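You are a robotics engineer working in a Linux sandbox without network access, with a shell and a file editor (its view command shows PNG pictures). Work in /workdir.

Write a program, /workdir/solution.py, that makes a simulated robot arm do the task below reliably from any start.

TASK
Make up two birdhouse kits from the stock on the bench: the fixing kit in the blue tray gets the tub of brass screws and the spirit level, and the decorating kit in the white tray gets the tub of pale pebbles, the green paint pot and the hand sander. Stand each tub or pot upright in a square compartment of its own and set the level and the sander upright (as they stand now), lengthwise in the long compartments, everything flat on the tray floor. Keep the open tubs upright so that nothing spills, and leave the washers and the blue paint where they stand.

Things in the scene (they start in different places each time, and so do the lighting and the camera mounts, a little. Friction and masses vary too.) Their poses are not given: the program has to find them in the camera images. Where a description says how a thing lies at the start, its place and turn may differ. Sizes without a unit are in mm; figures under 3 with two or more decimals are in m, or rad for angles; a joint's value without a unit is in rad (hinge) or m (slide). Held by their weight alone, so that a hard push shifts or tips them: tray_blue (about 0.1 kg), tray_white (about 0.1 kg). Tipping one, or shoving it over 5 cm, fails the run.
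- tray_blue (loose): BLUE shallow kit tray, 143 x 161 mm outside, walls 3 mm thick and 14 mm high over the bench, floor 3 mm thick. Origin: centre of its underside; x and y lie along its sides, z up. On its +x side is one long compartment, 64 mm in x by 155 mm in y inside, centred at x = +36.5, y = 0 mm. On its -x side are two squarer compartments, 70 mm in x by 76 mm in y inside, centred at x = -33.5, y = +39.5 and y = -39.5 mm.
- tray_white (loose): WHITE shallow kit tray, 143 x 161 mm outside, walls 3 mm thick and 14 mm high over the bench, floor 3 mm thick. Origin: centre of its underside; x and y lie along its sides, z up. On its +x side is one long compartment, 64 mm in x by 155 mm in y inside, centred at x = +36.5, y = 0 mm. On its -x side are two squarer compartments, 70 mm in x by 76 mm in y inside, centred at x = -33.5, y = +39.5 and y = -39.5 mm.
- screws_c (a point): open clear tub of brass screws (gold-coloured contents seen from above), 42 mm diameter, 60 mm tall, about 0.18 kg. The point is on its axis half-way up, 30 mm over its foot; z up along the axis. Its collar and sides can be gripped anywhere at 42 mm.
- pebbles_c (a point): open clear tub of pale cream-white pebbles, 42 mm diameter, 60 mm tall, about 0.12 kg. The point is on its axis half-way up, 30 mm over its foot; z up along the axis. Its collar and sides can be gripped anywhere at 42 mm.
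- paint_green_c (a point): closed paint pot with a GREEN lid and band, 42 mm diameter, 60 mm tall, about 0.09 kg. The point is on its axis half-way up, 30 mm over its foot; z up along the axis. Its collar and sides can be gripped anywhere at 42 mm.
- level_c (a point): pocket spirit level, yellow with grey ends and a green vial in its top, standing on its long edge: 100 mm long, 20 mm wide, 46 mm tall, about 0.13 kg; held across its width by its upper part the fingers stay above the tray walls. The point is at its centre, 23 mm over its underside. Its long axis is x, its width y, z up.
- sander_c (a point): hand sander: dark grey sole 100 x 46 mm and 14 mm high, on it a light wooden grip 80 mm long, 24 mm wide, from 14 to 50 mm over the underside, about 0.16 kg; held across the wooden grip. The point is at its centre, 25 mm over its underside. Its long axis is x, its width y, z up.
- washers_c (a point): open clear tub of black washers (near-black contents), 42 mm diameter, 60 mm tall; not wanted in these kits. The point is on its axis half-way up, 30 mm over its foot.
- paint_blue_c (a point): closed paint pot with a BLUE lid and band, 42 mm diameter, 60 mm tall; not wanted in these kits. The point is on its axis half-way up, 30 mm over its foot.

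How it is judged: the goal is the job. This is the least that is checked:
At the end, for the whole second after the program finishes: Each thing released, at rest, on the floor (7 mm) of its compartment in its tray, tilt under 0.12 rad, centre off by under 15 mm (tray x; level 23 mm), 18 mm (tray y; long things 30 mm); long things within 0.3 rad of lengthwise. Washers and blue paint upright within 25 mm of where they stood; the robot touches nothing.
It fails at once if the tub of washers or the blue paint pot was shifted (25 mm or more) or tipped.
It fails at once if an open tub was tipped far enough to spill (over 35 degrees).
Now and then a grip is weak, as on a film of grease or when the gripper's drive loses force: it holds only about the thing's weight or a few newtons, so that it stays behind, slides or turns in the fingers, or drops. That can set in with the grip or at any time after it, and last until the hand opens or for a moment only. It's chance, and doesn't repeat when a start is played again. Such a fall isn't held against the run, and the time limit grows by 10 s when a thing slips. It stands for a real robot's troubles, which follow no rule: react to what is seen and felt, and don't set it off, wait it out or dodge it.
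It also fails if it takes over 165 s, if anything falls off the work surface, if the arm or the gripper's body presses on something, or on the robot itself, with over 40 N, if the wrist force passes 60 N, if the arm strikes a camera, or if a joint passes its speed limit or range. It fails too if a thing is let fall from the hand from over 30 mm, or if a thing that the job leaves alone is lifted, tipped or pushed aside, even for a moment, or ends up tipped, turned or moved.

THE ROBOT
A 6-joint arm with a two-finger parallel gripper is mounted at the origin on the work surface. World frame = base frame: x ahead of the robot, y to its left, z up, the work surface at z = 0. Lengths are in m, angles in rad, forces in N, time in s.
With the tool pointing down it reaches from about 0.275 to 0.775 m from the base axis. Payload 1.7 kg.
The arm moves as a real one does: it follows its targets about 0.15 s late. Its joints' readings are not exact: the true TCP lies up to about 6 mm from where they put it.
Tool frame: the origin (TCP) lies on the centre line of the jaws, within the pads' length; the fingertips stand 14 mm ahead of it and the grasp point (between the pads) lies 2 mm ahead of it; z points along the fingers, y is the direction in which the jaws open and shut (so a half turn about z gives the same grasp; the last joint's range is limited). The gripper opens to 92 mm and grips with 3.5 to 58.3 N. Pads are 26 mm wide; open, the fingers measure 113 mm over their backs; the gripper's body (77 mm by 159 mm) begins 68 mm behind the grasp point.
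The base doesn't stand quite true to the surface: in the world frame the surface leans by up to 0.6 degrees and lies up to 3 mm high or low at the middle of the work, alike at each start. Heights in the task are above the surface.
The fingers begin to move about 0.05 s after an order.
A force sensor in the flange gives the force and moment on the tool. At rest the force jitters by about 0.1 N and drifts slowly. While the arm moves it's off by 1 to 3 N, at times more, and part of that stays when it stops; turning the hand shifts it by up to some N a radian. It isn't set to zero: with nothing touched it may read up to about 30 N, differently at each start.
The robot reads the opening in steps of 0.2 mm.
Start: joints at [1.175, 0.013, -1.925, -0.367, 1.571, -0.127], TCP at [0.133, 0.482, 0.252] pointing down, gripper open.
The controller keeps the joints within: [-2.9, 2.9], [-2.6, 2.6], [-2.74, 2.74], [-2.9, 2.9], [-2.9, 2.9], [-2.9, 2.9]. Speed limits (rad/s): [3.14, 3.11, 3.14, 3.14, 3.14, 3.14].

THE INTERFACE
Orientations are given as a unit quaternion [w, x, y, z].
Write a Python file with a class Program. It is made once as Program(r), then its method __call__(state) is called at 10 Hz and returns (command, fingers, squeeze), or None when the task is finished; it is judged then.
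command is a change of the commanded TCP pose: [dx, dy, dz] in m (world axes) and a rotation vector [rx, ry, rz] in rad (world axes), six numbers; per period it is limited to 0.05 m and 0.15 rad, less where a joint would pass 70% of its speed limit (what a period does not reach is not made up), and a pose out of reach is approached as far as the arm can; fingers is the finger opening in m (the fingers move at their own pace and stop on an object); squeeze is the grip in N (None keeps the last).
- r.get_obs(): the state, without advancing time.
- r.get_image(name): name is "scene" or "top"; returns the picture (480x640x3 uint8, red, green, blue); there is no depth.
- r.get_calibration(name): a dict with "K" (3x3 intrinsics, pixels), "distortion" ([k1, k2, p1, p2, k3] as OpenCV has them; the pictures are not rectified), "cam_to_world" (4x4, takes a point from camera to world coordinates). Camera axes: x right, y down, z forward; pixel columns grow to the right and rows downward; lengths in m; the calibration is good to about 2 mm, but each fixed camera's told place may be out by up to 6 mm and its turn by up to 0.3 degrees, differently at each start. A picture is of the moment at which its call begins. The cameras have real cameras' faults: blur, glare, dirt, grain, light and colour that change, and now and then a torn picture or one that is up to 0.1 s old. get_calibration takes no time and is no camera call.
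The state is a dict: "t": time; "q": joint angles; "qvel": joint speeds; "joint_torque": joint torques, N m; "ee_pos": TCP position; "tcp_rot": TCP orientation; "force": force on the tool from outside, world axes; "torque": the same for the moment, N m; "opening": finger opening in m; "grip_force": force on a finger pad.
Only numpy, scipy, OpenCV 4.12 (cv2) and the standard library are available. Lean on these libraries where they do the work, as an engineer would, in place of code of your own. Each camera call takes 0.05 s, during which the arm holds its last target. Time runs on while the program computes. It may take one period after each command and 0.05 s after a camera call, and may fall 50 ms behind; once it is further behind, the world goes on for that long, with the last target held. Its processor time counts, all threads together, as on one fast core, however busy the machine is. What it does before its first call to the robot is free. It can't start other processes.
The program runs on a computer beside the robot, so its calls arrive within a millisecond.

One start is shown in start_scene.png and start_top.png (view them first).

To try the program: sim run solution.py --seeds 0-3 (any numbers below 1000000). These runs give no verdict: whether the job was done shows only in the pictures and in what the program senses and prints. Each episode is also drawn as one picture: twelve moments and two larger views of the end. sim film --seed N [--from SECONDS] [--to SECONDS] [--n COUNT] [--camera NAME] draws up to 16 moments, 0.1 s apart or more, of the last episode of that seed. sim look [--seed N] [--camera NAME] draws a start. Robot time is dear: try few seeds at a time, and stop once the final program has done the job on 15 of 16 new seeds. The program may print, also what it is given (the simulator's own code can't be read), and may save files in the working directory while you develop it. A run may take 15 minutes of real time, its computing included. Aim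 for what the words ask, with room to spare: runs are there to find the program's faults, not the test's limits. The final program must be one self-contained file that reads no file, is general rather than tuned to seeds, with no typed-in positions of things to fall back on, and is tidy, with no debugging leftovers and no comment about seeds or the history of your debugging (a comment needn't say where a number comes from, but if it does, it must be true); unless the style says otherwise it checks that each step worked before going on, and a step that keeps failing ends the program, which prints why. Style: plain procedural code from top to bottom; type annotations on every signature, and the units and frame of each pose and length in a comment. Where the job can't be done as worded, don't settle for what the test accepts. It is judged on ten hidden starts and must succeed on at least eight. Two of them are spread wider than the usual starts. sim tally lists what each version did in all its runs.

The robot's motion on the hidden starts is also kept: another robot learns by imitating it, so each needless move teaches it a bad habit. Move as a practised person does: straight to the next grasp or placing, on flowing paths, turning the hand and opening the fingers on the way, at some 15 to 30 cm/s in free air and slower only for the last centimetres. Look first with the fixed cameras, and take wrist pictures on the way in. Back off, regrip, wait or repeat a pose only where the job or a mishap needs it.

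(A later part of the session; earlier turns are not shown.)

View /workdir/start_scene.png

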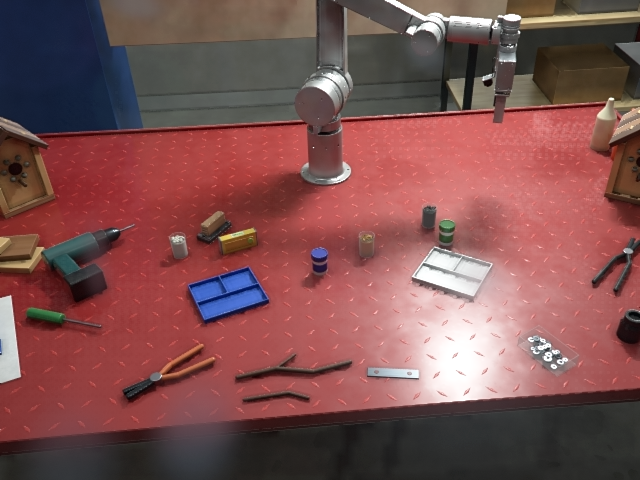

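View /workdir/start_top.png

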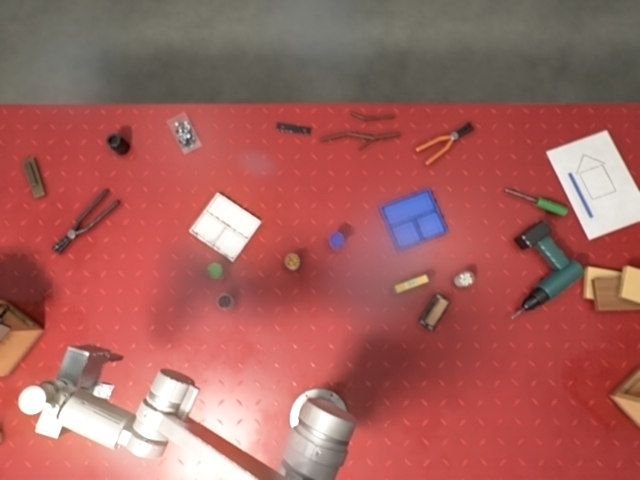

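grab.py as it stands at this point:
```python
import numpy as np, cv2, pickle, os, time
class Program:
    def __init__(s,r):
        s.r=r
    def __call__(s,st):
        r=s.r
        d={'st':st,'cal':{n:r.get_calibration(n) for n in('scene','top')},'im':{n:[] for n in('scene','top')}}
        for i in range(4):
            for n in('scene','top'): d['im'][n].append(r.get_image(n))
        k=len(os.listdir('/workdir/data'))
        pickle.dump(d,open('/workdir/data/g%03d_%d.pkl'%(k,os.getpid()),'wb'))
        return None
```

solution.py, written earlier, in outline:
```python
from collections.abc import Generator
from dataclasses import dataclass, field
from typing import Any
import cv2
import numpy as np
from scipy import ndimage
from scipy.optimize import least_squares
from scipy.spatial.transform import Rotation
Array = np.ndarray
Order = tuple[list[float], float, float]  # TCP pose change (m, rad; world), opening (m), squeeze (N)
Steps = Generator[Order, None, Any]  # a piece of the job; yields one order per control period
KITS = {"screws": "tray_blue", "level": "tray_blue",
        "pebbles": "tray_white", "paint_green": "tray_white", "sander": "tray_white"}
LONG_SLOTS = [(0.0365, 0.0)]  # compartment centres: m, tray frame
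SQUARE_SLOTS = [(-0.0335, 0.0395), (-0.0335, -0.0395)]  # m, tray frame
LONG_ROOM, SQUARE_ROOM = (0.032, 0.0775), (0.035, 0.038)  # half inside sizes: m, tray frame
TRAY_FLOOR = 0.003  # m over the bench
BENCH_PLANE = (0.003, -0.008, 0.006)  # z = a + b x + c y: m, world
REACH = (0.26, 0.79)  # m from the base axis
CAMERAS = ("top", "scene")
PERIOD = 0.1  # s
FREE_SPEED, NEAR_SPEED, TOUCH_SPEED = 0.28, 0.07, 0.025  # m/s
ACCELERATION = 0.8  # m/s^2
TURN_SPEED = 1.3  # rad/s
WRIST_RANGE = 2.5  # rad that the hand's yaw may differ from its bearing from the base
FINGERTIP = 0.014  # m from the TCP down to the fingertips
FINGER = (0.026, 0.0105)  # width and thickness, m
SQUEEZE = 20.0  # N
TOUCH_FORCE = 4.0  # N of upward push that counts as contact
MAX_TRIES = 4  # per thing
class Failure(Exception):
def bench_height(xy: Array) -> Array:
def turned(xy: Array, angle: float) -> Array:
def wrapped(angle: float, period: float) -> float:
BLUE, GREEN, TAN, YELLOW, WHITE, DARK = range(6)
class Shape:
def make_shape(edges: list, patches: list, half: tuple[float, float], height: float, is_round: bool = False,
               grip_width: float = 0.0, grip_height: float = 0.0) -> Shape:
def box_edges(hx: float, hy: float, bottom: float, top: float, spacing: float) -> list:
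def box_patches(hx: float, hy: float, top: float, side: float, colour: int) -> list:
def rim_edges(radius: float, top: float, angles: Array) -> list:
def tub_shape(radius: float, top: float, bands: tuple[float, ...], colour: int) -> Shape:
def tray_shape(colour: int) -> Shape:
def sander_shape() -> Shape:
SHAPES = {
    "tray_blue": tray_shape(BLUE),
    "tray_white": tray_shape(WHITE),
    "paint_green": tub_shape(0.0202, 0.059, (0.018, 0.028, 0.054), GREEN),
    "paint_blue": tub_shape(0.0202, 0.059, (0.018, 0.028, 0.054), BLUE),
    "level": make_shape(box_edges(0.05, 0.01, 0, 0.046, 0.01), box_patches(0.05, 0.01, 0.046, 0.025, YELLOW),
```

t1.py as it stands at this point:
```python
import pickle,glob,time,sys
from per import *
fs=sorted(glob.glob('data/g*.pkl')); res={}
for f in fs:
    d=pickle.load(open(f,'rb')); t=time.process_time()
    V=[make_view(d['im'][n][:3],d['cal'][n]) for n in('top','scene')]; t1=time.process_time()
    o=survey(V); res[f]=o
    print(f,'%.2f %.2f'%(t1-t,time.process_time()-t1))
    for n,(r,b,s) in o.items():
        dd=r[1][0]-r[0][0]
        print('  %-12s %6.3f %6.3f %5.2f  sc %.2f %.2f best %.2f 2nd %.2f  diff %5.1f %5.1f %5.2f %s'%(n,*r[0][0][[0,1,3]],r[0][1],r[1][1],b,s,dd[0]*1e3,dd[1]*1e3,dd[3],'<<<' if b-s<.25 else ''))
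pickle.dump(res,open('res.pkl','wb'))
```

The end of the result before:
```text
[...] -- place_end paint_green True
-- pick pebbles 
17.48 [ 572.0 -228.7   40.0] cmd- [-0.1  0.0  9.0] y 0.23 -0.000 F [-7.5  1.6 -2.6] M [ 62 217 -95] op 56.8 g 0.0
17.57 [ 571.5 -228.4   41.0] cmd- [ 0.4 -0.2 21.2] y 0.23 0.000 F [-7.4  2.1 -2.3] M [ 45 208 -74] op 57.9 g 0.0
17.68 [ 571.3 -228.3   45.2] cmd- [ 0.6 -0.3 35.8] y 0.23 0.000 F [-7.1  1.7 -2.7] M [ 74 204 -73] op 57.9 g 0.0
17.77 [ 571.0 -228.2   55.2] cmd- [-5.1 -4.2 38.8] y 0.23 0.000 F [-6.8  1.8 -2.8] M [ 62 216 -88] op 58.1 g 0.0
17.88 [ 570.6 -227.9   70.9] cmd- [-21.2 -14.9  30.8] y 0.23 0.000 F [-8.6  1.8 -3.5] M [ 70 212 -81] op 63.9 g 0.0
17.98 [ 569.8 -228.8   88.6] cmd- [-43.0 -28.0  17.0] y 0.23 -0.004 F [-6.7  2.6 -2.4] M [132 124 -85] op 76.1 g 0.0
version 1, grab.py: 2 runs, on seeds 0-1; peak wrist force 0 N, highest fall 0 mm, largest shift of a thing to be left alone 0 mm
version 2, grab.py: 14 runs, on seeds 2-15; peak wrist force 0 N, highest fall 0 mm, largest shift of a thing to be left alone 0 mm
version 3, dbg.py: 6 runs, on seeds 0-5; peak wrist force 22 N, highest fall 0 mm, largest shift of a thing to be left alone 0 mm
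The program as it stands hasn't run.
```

```bash
cd /workdir; cat > kin.py <<'E'
import pickle,glob,numpy as np
from scipy.optimize import least_squares
S=[r[0] for f in glob.glob('logs/*.pkl') for r in pickle.load(open(f,'rb'))['rows']]
q=np.array([s['q'] for s in S]); p=np.array([s['ee_pos'] for s in S]); qv=np.array([s['qvel'] for s in S])
print(q.min(0),q.max(0),abs(qv).max(0))
r=p[:,0]*np.cos(q[:,0])+p[:,1]*np.sin(q[:,0]); print('lat',np.mean(-p[:,0]*np.sin(q[:,0])+p[:,1]*np.cos(q[:,0])))
def fk(x,q2,q3):
    return x[0]-x[2]*np.sin(q2)-x[3]*np.sin(q2+q3+x[4]), x[1]+x[2]*np.cos(q2)+x[3]*np.cos(q2+q3+x[4])
s=least_squares(lambda x:np.r_[fk(x,q[:,1],q[:,2])[0]-r,fk(x,q[:,1],q[:,2])[1]-p[:,2]],[.2,0,.4,.3,0]); x=s.x; print(x,s.fun.std())
for z in(.04,.08,.11,.14,.2): print(z,np.hypot(.063,x[0]+np.sqrt((x[2]+x[3])**2-(z-x[1])**2)))
for R in(.28,.3,.35,.6,.7,.74,.76,.775):
    t=least_squares(lambda a:np.array(fk(x,*a))-[np.sqrt(R*R-.063**2),.12],[-.6,-1.5]); print(R,t.x.round(2),(np.linalg.inv(t.jac)*.28).round(2).tolist())
E
python3 kin.py; sim run grab.py --seeds 100-131 | grep -c ran; OMP_NUM_THREADS=1 python3 t5.py 16 34; cp pics/det.png pics/det1.png;  OMP_NUM_THREADS=1 python3 t5.py 34 48
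```

View /workdir/pics/det1.png

View /workdir/pics/det.png

```text
[-0.90852146 -0.2288397  -2.49331185 -1.30013638  1.57046732 -2.41874988] [ 1.1752071   1.04260096 -1.11067085 -0.36719583  1.57125426  2.32411938] [0.66947585 0.88984419 1.24646629 0.94397263 0.19500599 1.66229992]
lat 0.06323674121380074
[ 0.65282434  0.13034797  0.18083888 -0.22390684  1.33925774] 0.03226977220133665
0.04 nan
0.08 nan
0.11 0.6936492163054339
0.14 0.6976471844470924
0.2 nan
0.28 [ 1.21 -3.78] [[-2.25, -0.8], [4.05, 0.11]]
0.3 [ 1.06 -3.52] [[-1.7, -0.83], [3.04, 0.09]]
0.35 [ 0.81 -3.06] [[-1.25, -0.95], [2.16, 0.07]]
0.6 [-0.57 -1.53] [[-5.76, -6.05], [2.09, 0.39]]
0.7 [ 1.71 -1.41] [[21.08, 1.4], [-4.18, 0.98]]
0.74 [ 0.22 -0.97] [[-2.37, 3.6], [1.63, -0.2]]
0.76 [ 0.07 -0.86] [[-1.75, 2.85], [1.56, -0.15]]
0.775 [-0.02 -0.77] [[-1.51, 2.47], [1.55, -0.13]]
32
g016 0.16 1.02 [0.91 1.06 0.91 0.95 0.77 0.79 0.92 0.81 0.82] yaw [ 0.11 -0.16] room [18. 18. 18. 18. 18.]
g017 0.22 1.15 [0.97 0.77 0.65 0.76 0.89 0.8  0.43 0.86 0.74] yaw [0.42 0.17] room [18. 18. 18. 18. 18.]
g018 0.11 0.95 [1.02 1.06 0.81 0.95 0.88 0.76 0.9  0.64 0.85] yaw [-0.55  0.48] room [18. 18. 18. 18. 18.]
g019 0.11 1.39 [1.   1.   0.77 0.92 0.88 0.64 0.91 0.82 0.8 ] yaw [-0.24  0.08] room [18. 18. 18. 18. 18.]
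g020 0.15 1.20 [1.04 1.03 0.93 0.99 0.8  0.74 0.71 0.87 0.79] yaw [-0.04 -0.37] room [18. 18. 18. 18. 18.]
g021 0.08 0.95 [1.02 1.06 0.85 0.99 0.92 0.8  0.86 0.65 0.81] yaw [-0.44 -0.1 ] room [18. 18. 18. 18. 18.]
g022 0.12 1.09 [0.99 0.87 0.82 0.92 0.84 0.79 0.55 0.84 0.67] yaw [0.28 0.57] room [18. 12. 18. 18. 18.]
g023 0.09 0.83 [0.82 1.01 0.86 0.94 0.64 0.51 0.85 0.66 0.73] yaw [0.02 0.05] room [18. 18. 18. 18. 18.]
g024 0.08 0.83 [1.   0.97 0.95 0.96 0.72 0.66 0.86 0.82 0.77] yaw [-0.18  0.47] room [18. 18. 18. 18. 18.]
g025 0.08 0.83 [0.98 1.06 0.82 0.94 0.8  0.49 0.66 0.8  0.8 ] yaw [-0.19  0.01] room [18. 18. 18. 18. 18.]
g026 0.10 0.85 [1.   0.67 0.89 0.9  0.56 0.64 0.6  0.67 0.66] yaw [0.   0.24] room [18. 18. 18. 18. 18.]
g027 0.08 0.86 [1.02 1.08 0.91 0.94 0.97 0.76 0.71 0.89 0.81] yaw [0.19 0.56] room [18. 18. 18. 18. 18.]
g028 0.08 0.86 [1.02 1.05 0.86 0.96 0.93 0.81 0.97 0.9  0.66] yaw [-0.57 -0.28] room [18. 18. 18. 18. 18.]
g029 0.07 0.80 [1.   0.81 0.76 0.9  0.84 0.83 0.5  0.82 0.82] yaw [ 0.12 -0.39] room [18. 18. 18. 18. 18.]
g030 0.08 0.82 [1.06 1.02 0.99 0.94 0.85 0.65 0.96 0.71 0.66] yaw [0.24 0.02] room [18. 18. 18. 18. 18.]
g031 0.07 0.84 [0.87 0.89 0.85 0.84 0.75 0.61 0.87 0.56 0.6 ] yaw [ 0.38 -0.11] room [18. 18. 18. 18. 18.]
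g032 0.08 0.87 [0.93 0.95 0.81 0.89 0.77 0.78 0.86 0.85 0.77] yaw [0.54 0.06] room [18. 18. 18. 18. 18.]
g033 0.08 0.87 [1.05 0.86 0.97 0.93 0.85 0.69 0.87 0.85 0.77] yaw [-0.16 -0.13] room [18. 18. 18. 18. 18.]
g034 0.17 1.10 [0.96 0.95 0.67 0.91 0.57 0.62 0.78 0.81 0.58] yaw [-0.34  0.51] room [18. 18. 18. 18. 18.]
g035 0.42 0.89 [1.03 0.45 0.64 0.94 0.55 0.47 0.78 0.58 0.77] yaw [-0.43 -0.58] room [18. 18. 18. 18. 18.]
g036 0.14 0.97 [1.01 0.7  0.92 0.95 0.88 0.83 0.95 0.8  0.73] yaw [ 0.19 -0.16] room [18. 18. 18. 18. 18.]
g037 0.08 0.92 [1.   0.91 0.93 0.88 0.77 0.61 0.88 0.86 0.62] yaw [ 0.09 -0.13] room [18. 18. 18. 18. 18.]
g038 0.08 0.86 [0.67 0.46 0.84 0.91 0.47 0.6  0.69 0.52 0.67] yaw [-0.34 -0.51] room [18. 18. 18. 18. 18.]
g039 0.08 0.88 [0.71 0.17 0.59 0.74 0.83 0.14 0.32 0.71 0.36] yaw [-0.38 -0.26] room [18. 18. 18. 18. 18.]
g040 0.08 0.88 [0.99 0.95 0.8  0.95 0.78 0.72 0.89 0.71 0.81] yaw [0.29 0.11] room [18. 18. 18. 18. 18.]
g041 0.09 0.84 [0.97 1.03 0.8  0.87 0.77 0.71 0.7  0.61 0.74] yaw [-0.38  0.44] room [18. 18. 18. 18. 18.]
g042 0.07 0.82 [0.94 0.93 0.93 0.92 0.86 0.7  0.86 0.87 0.78] yaw [0.57 0.53] room [18. 18. 18. 18. 18.]
g043 0.07 0.80 [0.97 0.86 0.89 0.84 0.86 0.84 0.82 0.69 0.77] yaw [0.49 0.38] room [18. 18. 18. 18. 18.]
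g044 0.16 0.84 [0.8  0.97 0.6  0.84 0.8  0.65 0.38 0.65 0.6 ] yaw [-0.11  0.41] room [18. 18. 18. 18. 18.]
g045 0.08 0.80 [0.99 0.86 0.91 0.93 0.89 0.61 1.   0.9  0.79] yaw [ 0.47 -0.16] room [18. 18. 18. 18. 18.]
g046 0.07 0.82 [1.03 1.03 0.77 0.92 0.8  0.6  0.83 0.74 0.78] yaw [-0.11  0.01] room [18. 18. 18. 18. 18.]
g047 0.11 0.81 [1.03 0.95 0.87 0.9  0.87 0.78 0.75 0.81 0.84] yaw [-0.42  0.06] room [18. 18. 18. 18. 18.]
/workdir/kin.py:10: RuntimeWarning: invalid value encountered in sqrt
  for z in(.04,.08,.11,.14,.2): print(z,np.hypot(.063,x[0]+np.sqrt((x[2]+x[3])**2-(z-x[1])**2)))
```

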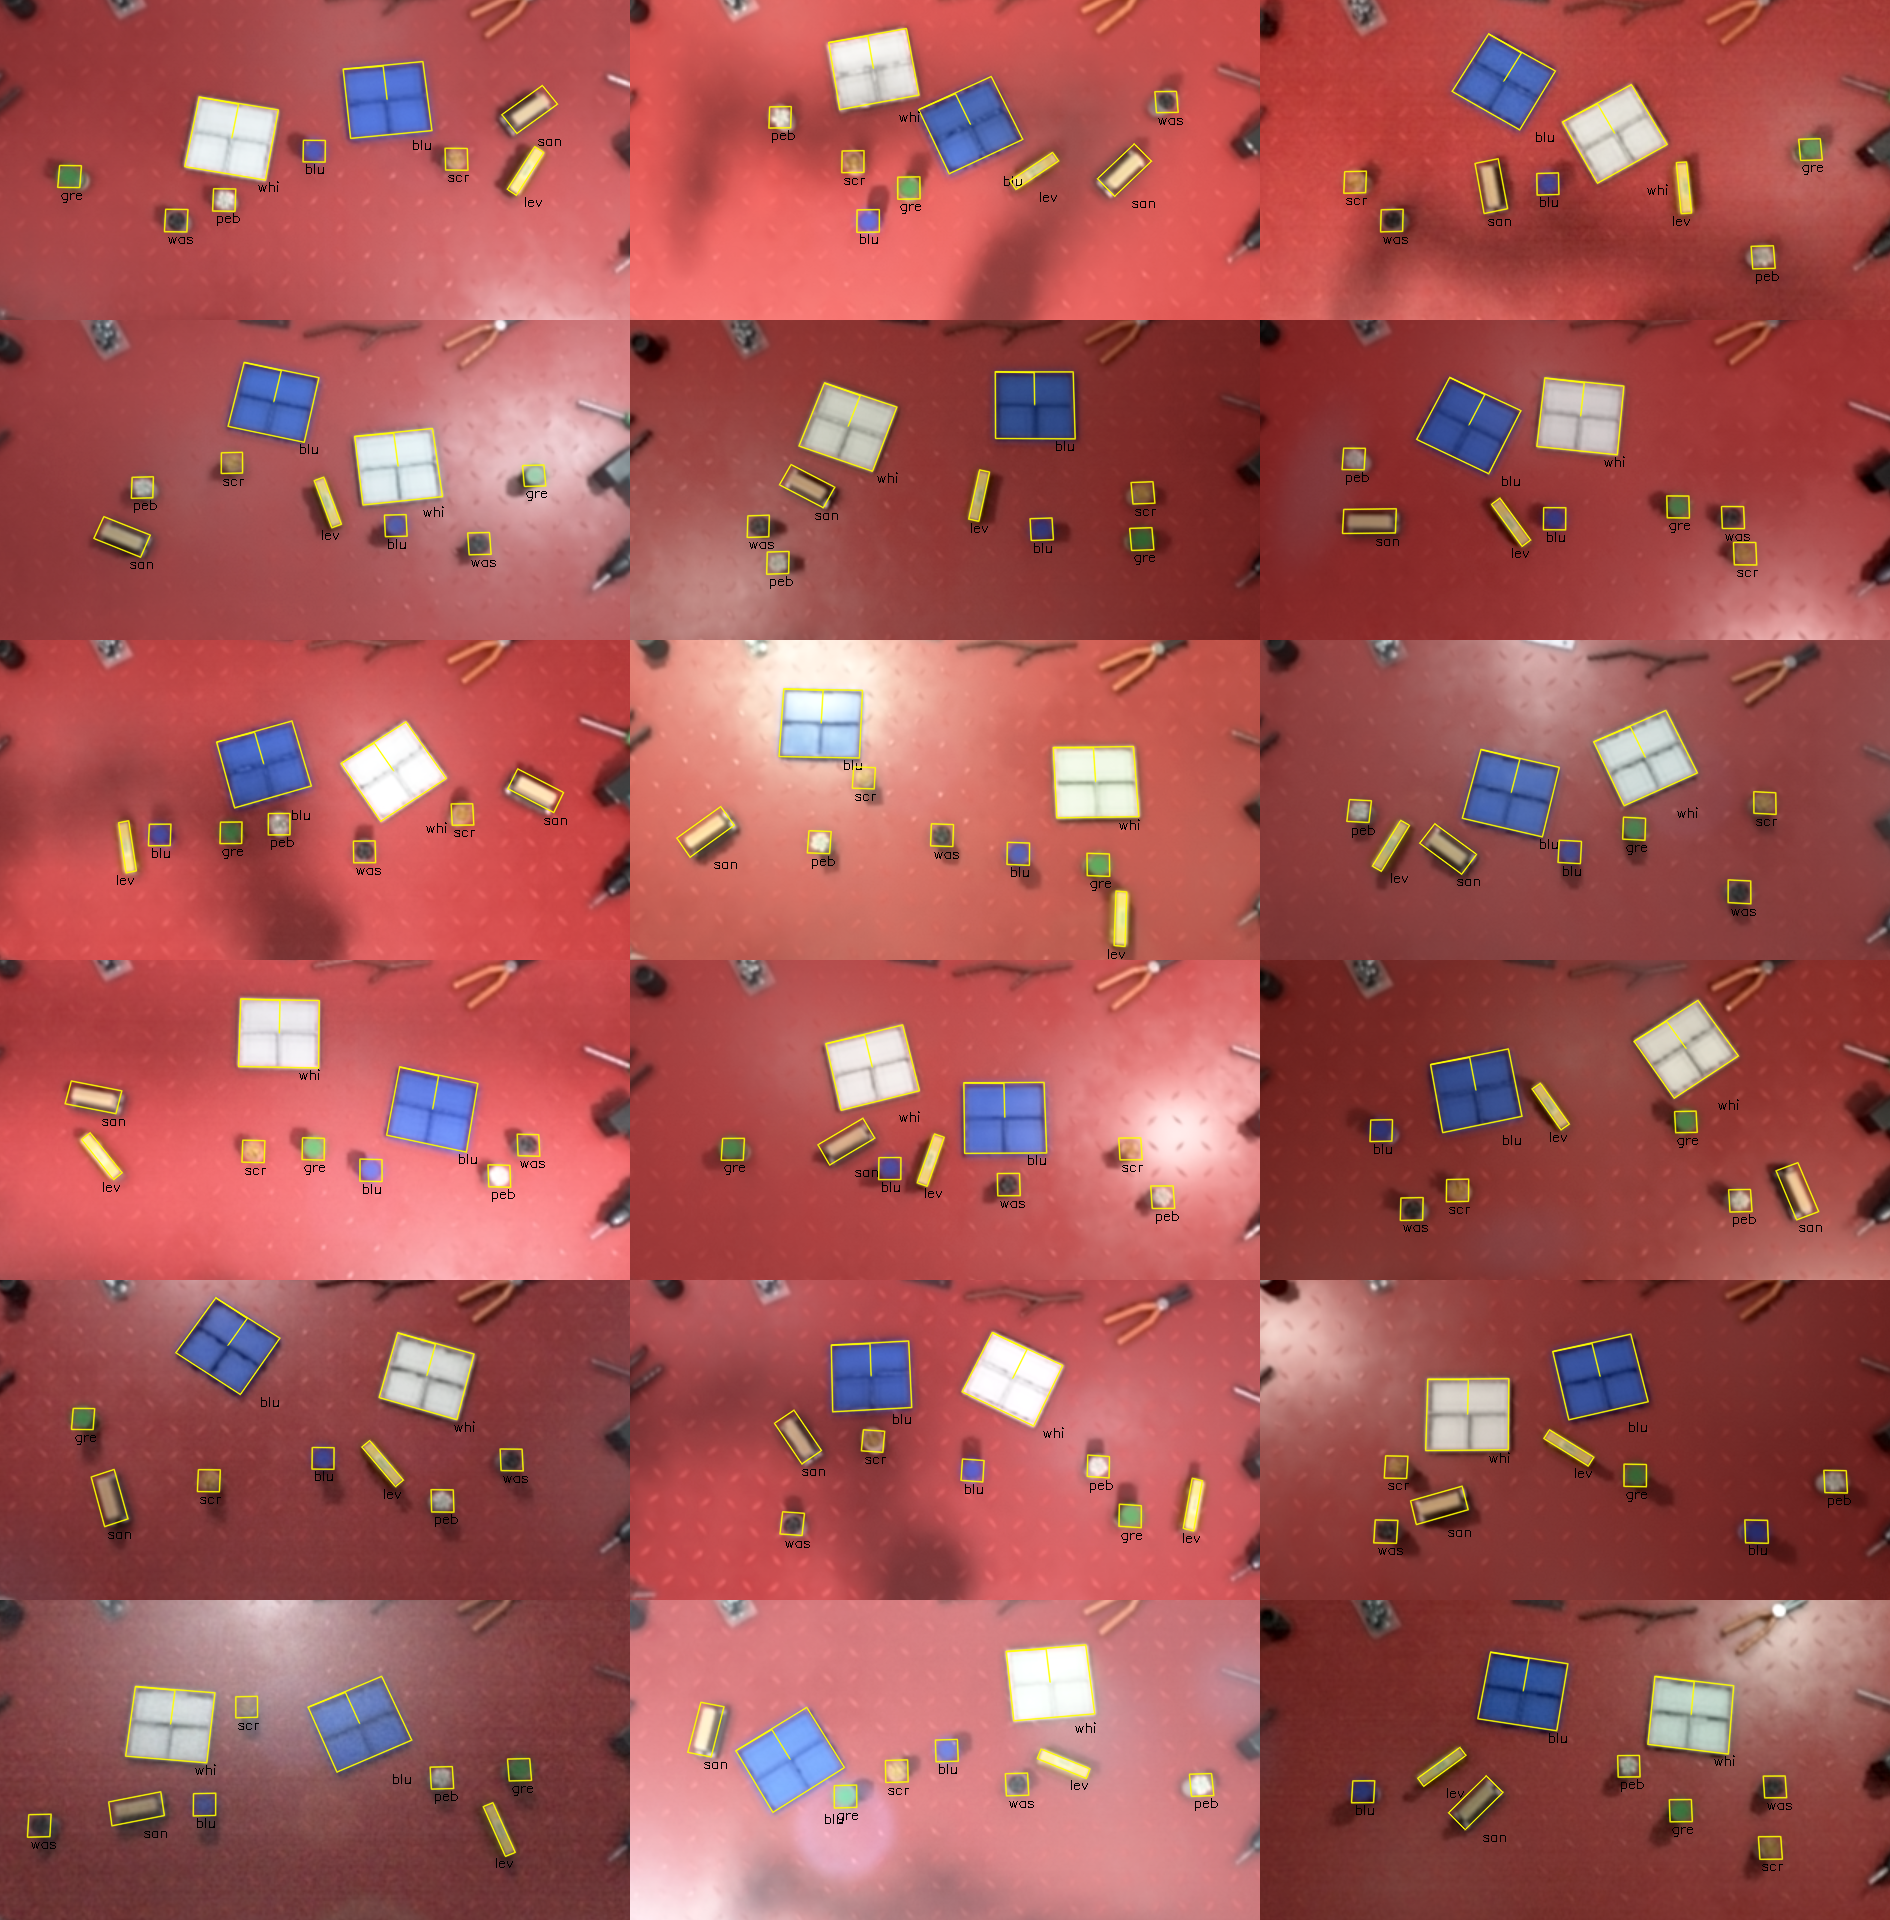

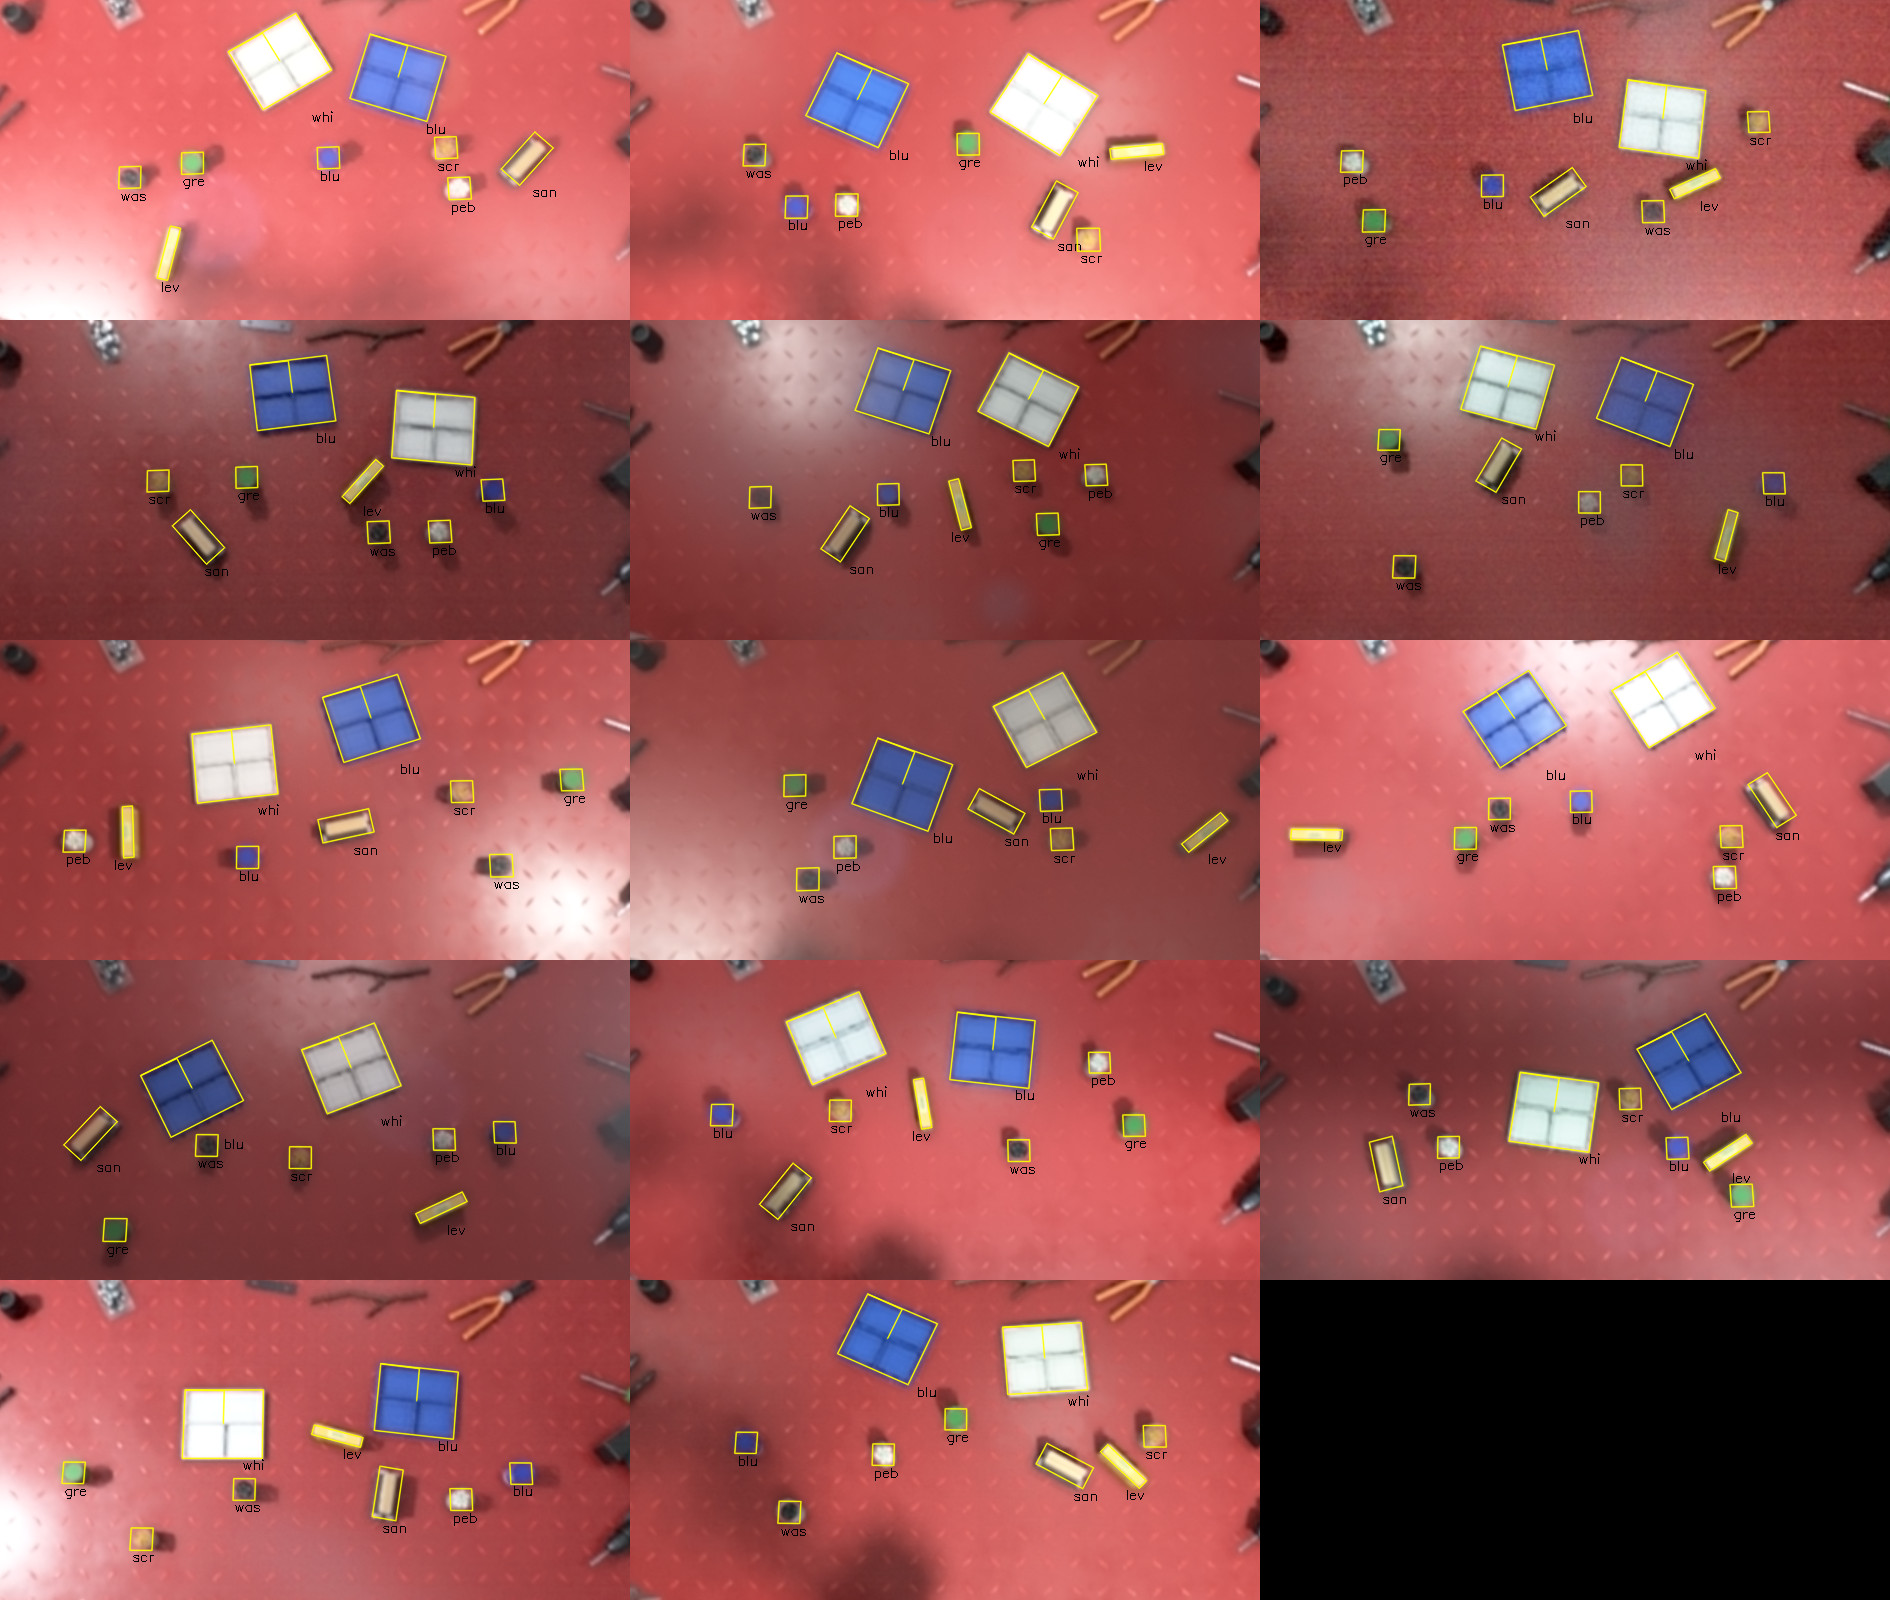

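```bash
cd /workdir; sed -i 's/x\[0\]-x\[2\]\*np.sin(q2)-x\[3\]\*np.sin(q2+q3+x\[4\]), x\[1\]+x\[2\]\*np.cos(q2)+x\[3\]\*np.cos(q2+q3+x\[4\])/x[0]+x[2]*np.sin(q2)+x[3]*np.sin(q2-q3+x[4]), x[1]+x[2]*np.cos(q2)+x[3]*np.cos(q2-q3+x[4])/; s/\[-.6,-1.5\]/[.6,-1.5]/' kin.py; python3 kin.py
cat > t6.py <<'E'
import pickle,glob,itertools
from solution import *
import solution as S
np.set_printoptions(precision=2,suppress=True,linewidth=170)
ims=[];FL=[]
for f in sorted(glob.glob('data/g*.pkl')):
    d=pickle.load(open(f,'rb'))
    V=[make_view(d['im'][n][:3],d['cal'][n],d['cal'][n]['K']@np.linalg.inv(d['cal'][n]['cam_to_world'])[:3]) for n in CAMERAS]
    fl=[refine([v],FLANGE,np.zeros(4),.028) for v in V]; FL.append([*fl[0][0][:2]*1e3,*fl[1][0][:2]*1e3])
    P=survey(V)
    T=['pebbles','screws','washers']
    M=np.array([[np.mean([match(v,SHAPES[a],P[b][None])[0] for v in V]) for b in T] for a in T])
    divider = [[[x, y, z], [0.006, 0, 0], [0, 0, 1], [0, 0, 1]] for x in np.linspace(-0.058, -0.012, 8) for y in (-0.004, 0, 0.004) for z in (0.005, 0.014)]
    sh=make_shape(divider, [], (0.035, 0.0015), 0.014)
    dv=[-np.diff(sum(match(v,sh,np.array([P[t],P[t]+[0,0,0,np.pi]])) for v in V))[0] for t in('tray_blue','tray_white')]
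    sec=[]
    for n in list(SHAPES)[2:]:
        taken={k:P[k] for k in list(SHAPES)[:list(SHAPES).index(n)+1]}
        q=search(V,n,taken,.006); sec.append(refine(V,SHAPES[n],P[n],.004)[1]-refine(V,SHAPES[n],q,.004)[1])
    print(f[5:9],'flange',np.array([x[1] for x in fl]),'div',np.array(dv),'margin',np.array(sec),'perm %.2f'%(np.trace(M)-max(M[range(3),p].sum() for p in list(itertools.permutations(range(3)))[1:])),'r %.2f %.2f'%(min(np.hypot(*p[:2]) for p in P.values()),max(np.hypot(*p[:2]) for p in P.values())))
    if f[5:9] in('g035','g038','g039','g026'): ims.append(cv2.resize(d['im']['scene'][0][150:360,100:540,::-1],None,fx=2,fy=2))
print(np.median(FL,0),np.mean(FL,0),np.std(FL,0))
cv2.imwrite('pics/h.png',np.vstack([np.hstack(ims[:2]),np.hstack(ims[2:])]))
E
OMP_NUM_THREADS=1 python3 t6.py
```

View /workdir/pics/h.png

```text
[-0.90852146 -0.2288397  -2.49331185 -1.30013638  1.57046732 -2.41874988] [ 1.1752071   1.04260096 -1.11067085 -0.36719583  1.57125426  2.32411938] [0.66947585 0.88984419 1.24646629 0.94397263 0.19500599 1.66229992]
lat 0.06323674121380074
[ 1.98843743e-01  5.03486051e-02  3.15477315e-01  3.14399646e-01
 -1.20106572e-04] 0.0008311189831417028
0.04 0.8310271353382852
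0.08 0.8304156134730792
0.11 0.8282891285061946
0.14 0.8247177442572944
0.2 0.8131290177769505
0.28 [-0.58 -2.82] [[2.2, -1.72], [0.66, 0.62]]
0.3 [-0.44 -2.77] [[1.76, -1.66], [0.73, 0.54]]
0.35 [-0.18 -2.62] [[1.15, -1.37], [0.83, 0.4]]
0.6 [ 0.52 -1.75] [[0.69, -0.58], [1.14, 0.2]]
0.7 [ 0.79 -1.29] [[0.81, -0.45], [1.46, 0.2]]
0.74 [ 0.91 -1.06] [[0.93, -0.4], [1.74, 0.22]]
0.76 [ 0.98 -0.93] [[1.04, -0.37], [1.97, 0.25]]
0.775 [ 1.04 -0.82] [[1.16, -0.35], [2.22, 0.27]]
g000 flange [0.56 0.68] div [0.82 0.39] margin [0.42 0.58 0.33 0.4  0.34 0.38 0.17] perm 0.49 r 0.41 0.70
g001 flange [0.61 0.68] div [0.6  0.55] margin [0.66 0.52 0.21 0.26 0.39 0.46 0.17] perm 0.61 r 0.43 0.64
g002 flange [0.66 0.71] div [0.82 0.36] margin [0.39 0.61 0.18 0.28 0.26 0.39 0.16] perm 0.43 r 0.43 0.66
g003 flange [0.67 0.69] div [0.69 0.36] margin [0.38 0.6  0.24 0.33 0.48 0.28 0.16] perm 0.70 r 0.42 0.68
g004 flange [0.62 0.71] div [0.65 0.23] margin [0.32 0.62 0.13 0.22 0.29 0.4  0.21] perm 0.50 r 0.43 0.70
g005 flange [0.55 0.68] div [0.74 0.51] margin [0.56 0.53 0.17 0.41 0.2  0.33 0.32] perm 0.44 r 0.42 0.70
g006 flange [0.59 0.62] div [0.39 0.39] margin [0.59 0.5  0.18 0.24 0.34 0.31 0.22] perm 0.51 r 0.44 0.69
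g007 flange [0.64 0.7 ] div [0.78 0.67] margin [0.61 0.56 0.18 0.3  0.55 0.26 0.38] perm 0.68 r 0.44 0.63
g008 flange [0.61 0.72] div [0.71 0.38] margin [0.47 0.57 0.26 0.23 0.4  0.5  0.23] perm 0.64 r 0.44 0.66
g009 flange [0.65 0.72] div [0.56 0.54] margin [0.39 0.62 0.17 0.44 0.44 0.29 0.11] perm 0.64 r 0.44 0.69
g010 flange [0.63 0.71] div [0.66 0.51] margin [0.64 0.58 0.17 0.45 0.51 0.33 0.18] perm 0.60 r 0.44 0.69
g011 flange [0.07 0.71] div [0.77 0.51] margin [0.62 0.46 0.21 0.18 0.54 0.33 0.32] perm 0.71 r 0.42 0.69
g012 flange [0.68 0.69] div [0.86 0.41] margin [0.63 0.49 0.19 0.24 0.44 0.36 0.29] perm 0.66 r 0.43 0.66
g013 flange [0.6  0.69] div [0.65 0.38] margin [0.34 0.48 0.1  0.29 0.4  0.42 0.18] perm 0.63 r 0.46 0.63
g014 flange [0.67 0.68] div [0.88 0.19] margin [0.42 0.6  0.14 0.33 0.35 0.32 0.14] perm 0.54 r 0.43 0.71
g015 flange [0.64 0.68] div [0.77 0.59] margin [0.44 0.52 0.31 0.42 0.46 0.48 0.11] perm 0.63 r 0.41 0.63
g016 flange [0.63 0.69] div [0.72 0.27] margin [0.39 0.56 0.15 0.24 0.41 0.35 0.38] perm 0.67 r 0.44 0.70
g017 flange [0.58 0.61] div [0.87 0.41] margin [0.56 0.44 0.31 0.25 0.25 0.35 0.28] perm 0.51 r 0.38 0.73
g018 flange [0.65 0.72] div [0.81 0.75] margin [0.55 0.53 0.26 0.35 0.54 0.43 0.24] perm 0.57 r 0.45 0.69
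g019 flange [0.62 0.73] div [0.59 0.68] margin [0.49 0.58 0.21 0.27 0.59 0.36 0.32] perm 0.71 r 0.44 0.67
g020 flange [0.63 0.69] div [0.84 0.43] margin [0.59 0.63 0.19 0.33 0.27 0.37 0.16] perm 0.54 r 0.43 0.68
g021 flange [0.67 0.75] div [0.76 0.71] margin [0.56 0.6  0.27 0.34 0.55 0.23 0.17] perm 0.58 r 0.41 0.67
g022 flange [0.58 0.69] div [0.65 0.55] margin [0.66 0.56 0.2  0.38 0.38 0.41 0.21] perm 0.41 r 0.40 0.68
g023 flange [0.64 0.7 ] div [0.91 0.15] margin [0.61 0.64 0.12 0.24 0.35 0.44 0.17] perm 0.64 r 0.41 0.70
g024 flange [0.65 0.71] div [0.48 0.42] margin [0.62 0.58 0.35 0.34 0.39 0.54 0.14] perm 0.61 r 0.41 0.63
g025 flange [0.61 0.72] div [0.97 0.35] margin [0.66 0.54 0.19 0.18 0.34 0.5  0.27] perm 0.39 r 0.41 0.67
g026 flange [0.67 0.6 ] div [0.71 0.3 ] margin [0.63 0.53 0.13 0.22 0.15 0.36 0.3 ] perm 0.50 r 0.39 0.64
g027 flange [0.67 0.73] div [0.8  0.77] margin [0.65 0.57 0.22 0.2  0.23 0.35 0.32] perm 0.38 r 0.43 0.70
g028 flange [0.61 0.7 ] div [0.75 0.5 ] margin [0.62 0.61 0.16 0.4  0.4  0.35 0.06] perm 0.55 r 0.44 0.70
g029 flange [0.56 0.67] div [0.61 0.34] margin [0.58 0.5  0.21 0.4  0.32 0.41 0.3 ] perm 0.57 r 0.43 0.66
g030 flange [0.69 0.69] div [0.81 0.76] margin [0.72 0.6  0.25 0.21 0.52 0.42 0.09] perm 0.62 r 0.43 0.64
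g031 flange [0.55 0.68] div [0.62 0.31] margin [ 0.43  0.58  0.26  0.29  0.4   0.35 -0.  ] perm 0.53 r 0.44 0.63
g032 flange [0.56 0.72] div [0.91 0.18] margin [0.35 0.57 0.26 0.33 0.61 0.27 0.27] perm 0.65 r 0.45 0.71
g033 flange [0.68 0.68] div [0.59 0.42] margin [0.68 0.59 0.16 0.24 0.41 0.34 0.21] perm 0.67 r 0.45 0.67
g034 flange [0.61 0.66] div [0.69 0.33] margin [0.53 0.51 0.23 0.29 0.57 0.49 0.08] perm 0.63 r 0.43 0.70
g035 flange [0.46 0.61] div [0.62 0.15] margin [0.64 0.61 0.13 0.1  0.39 0.37 0.21] perm 0.56 r 0.42 0.65
g036 flange [0.56 0.71] div [0.61 0.51] margin [0.37 0.53 0.16 0.25 0.58 0.34 0.31] perm 0.73 r 0.42 0.69
g037 flange [0.66 0.66] div [0.56 0.28] margin [0.71 0.57 0.22 0.16 0.39 0.52 0.09] perm 0.60 r 0.42 0.70
g038 flange [0.66 0.6 ] div [0.38 0.33] margin [0.46 0.64 0.31 0.35 0.46 0.42 0.13] perm 0.59 r 0.43 0.68
g039 flange [0.66 0.52] div [0.3  0.37] margin [0.37 0.51 0.2  0.12 0.24 0.24 0.04] perm 0.41 r 0.45 0.71
g040 flange [0.67 0.7 ] div [0.75 0.19] margin [0.55 0.58 0.15 0.31 0.59 0.24 0.24] perm 0.62 r 0.41 0.71
g041 flange [0.54 0.71] div [0.65 0.29] margin [0.57 0.59 0.15 0.37 0.31 0.32 0.17] perm 0.40 r 0.43 0.68
g042 flange [0.66 0.7 ] div [0.81 0.26] margin [0.64 0.48 0.23 0.37 0.38 0.47 0.15] perm 0.66 r 0.43 0.71
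g043 flange [0.66 0.61] div [0.48 0.6 ] margin [0.53 0.57 0.2  0.38 0.37 0.44 0.2 ] perm 0.57 r 0.42 0.63
g044 flange [0.59 0.59] div [0.45 0.5 ] margin [0.34 0.5  0.3  0.34 0.25 0.38 0.18] perm 0.44 r 0.44 0.68
g045 flange [0.6  0.73] div [0.98 0.81] margin [0.62 0.6  0.11 0.16 0.4  0.38 0.41] perm 0.65 r 0.46 0.67
g046 flange [0.57 0.61] div [0.79 0.48] margin [0.24 0.59 0.18 0.17 0.57 0.34 0.17] perm 0.68 r 0.43 0.64
g047 flange [0.55 0.69] div [0.75 0.35] margin [0.65 0.63 0.19 0.38 0.3  0.28 0.38] perm 0.54 r 0.45 0.71
[ 0.25  1.75 -3.    0.25] [ 0.44  1.13 -4.46  0.98] [ 4.07  4.65 10.75  5.4 ]
```

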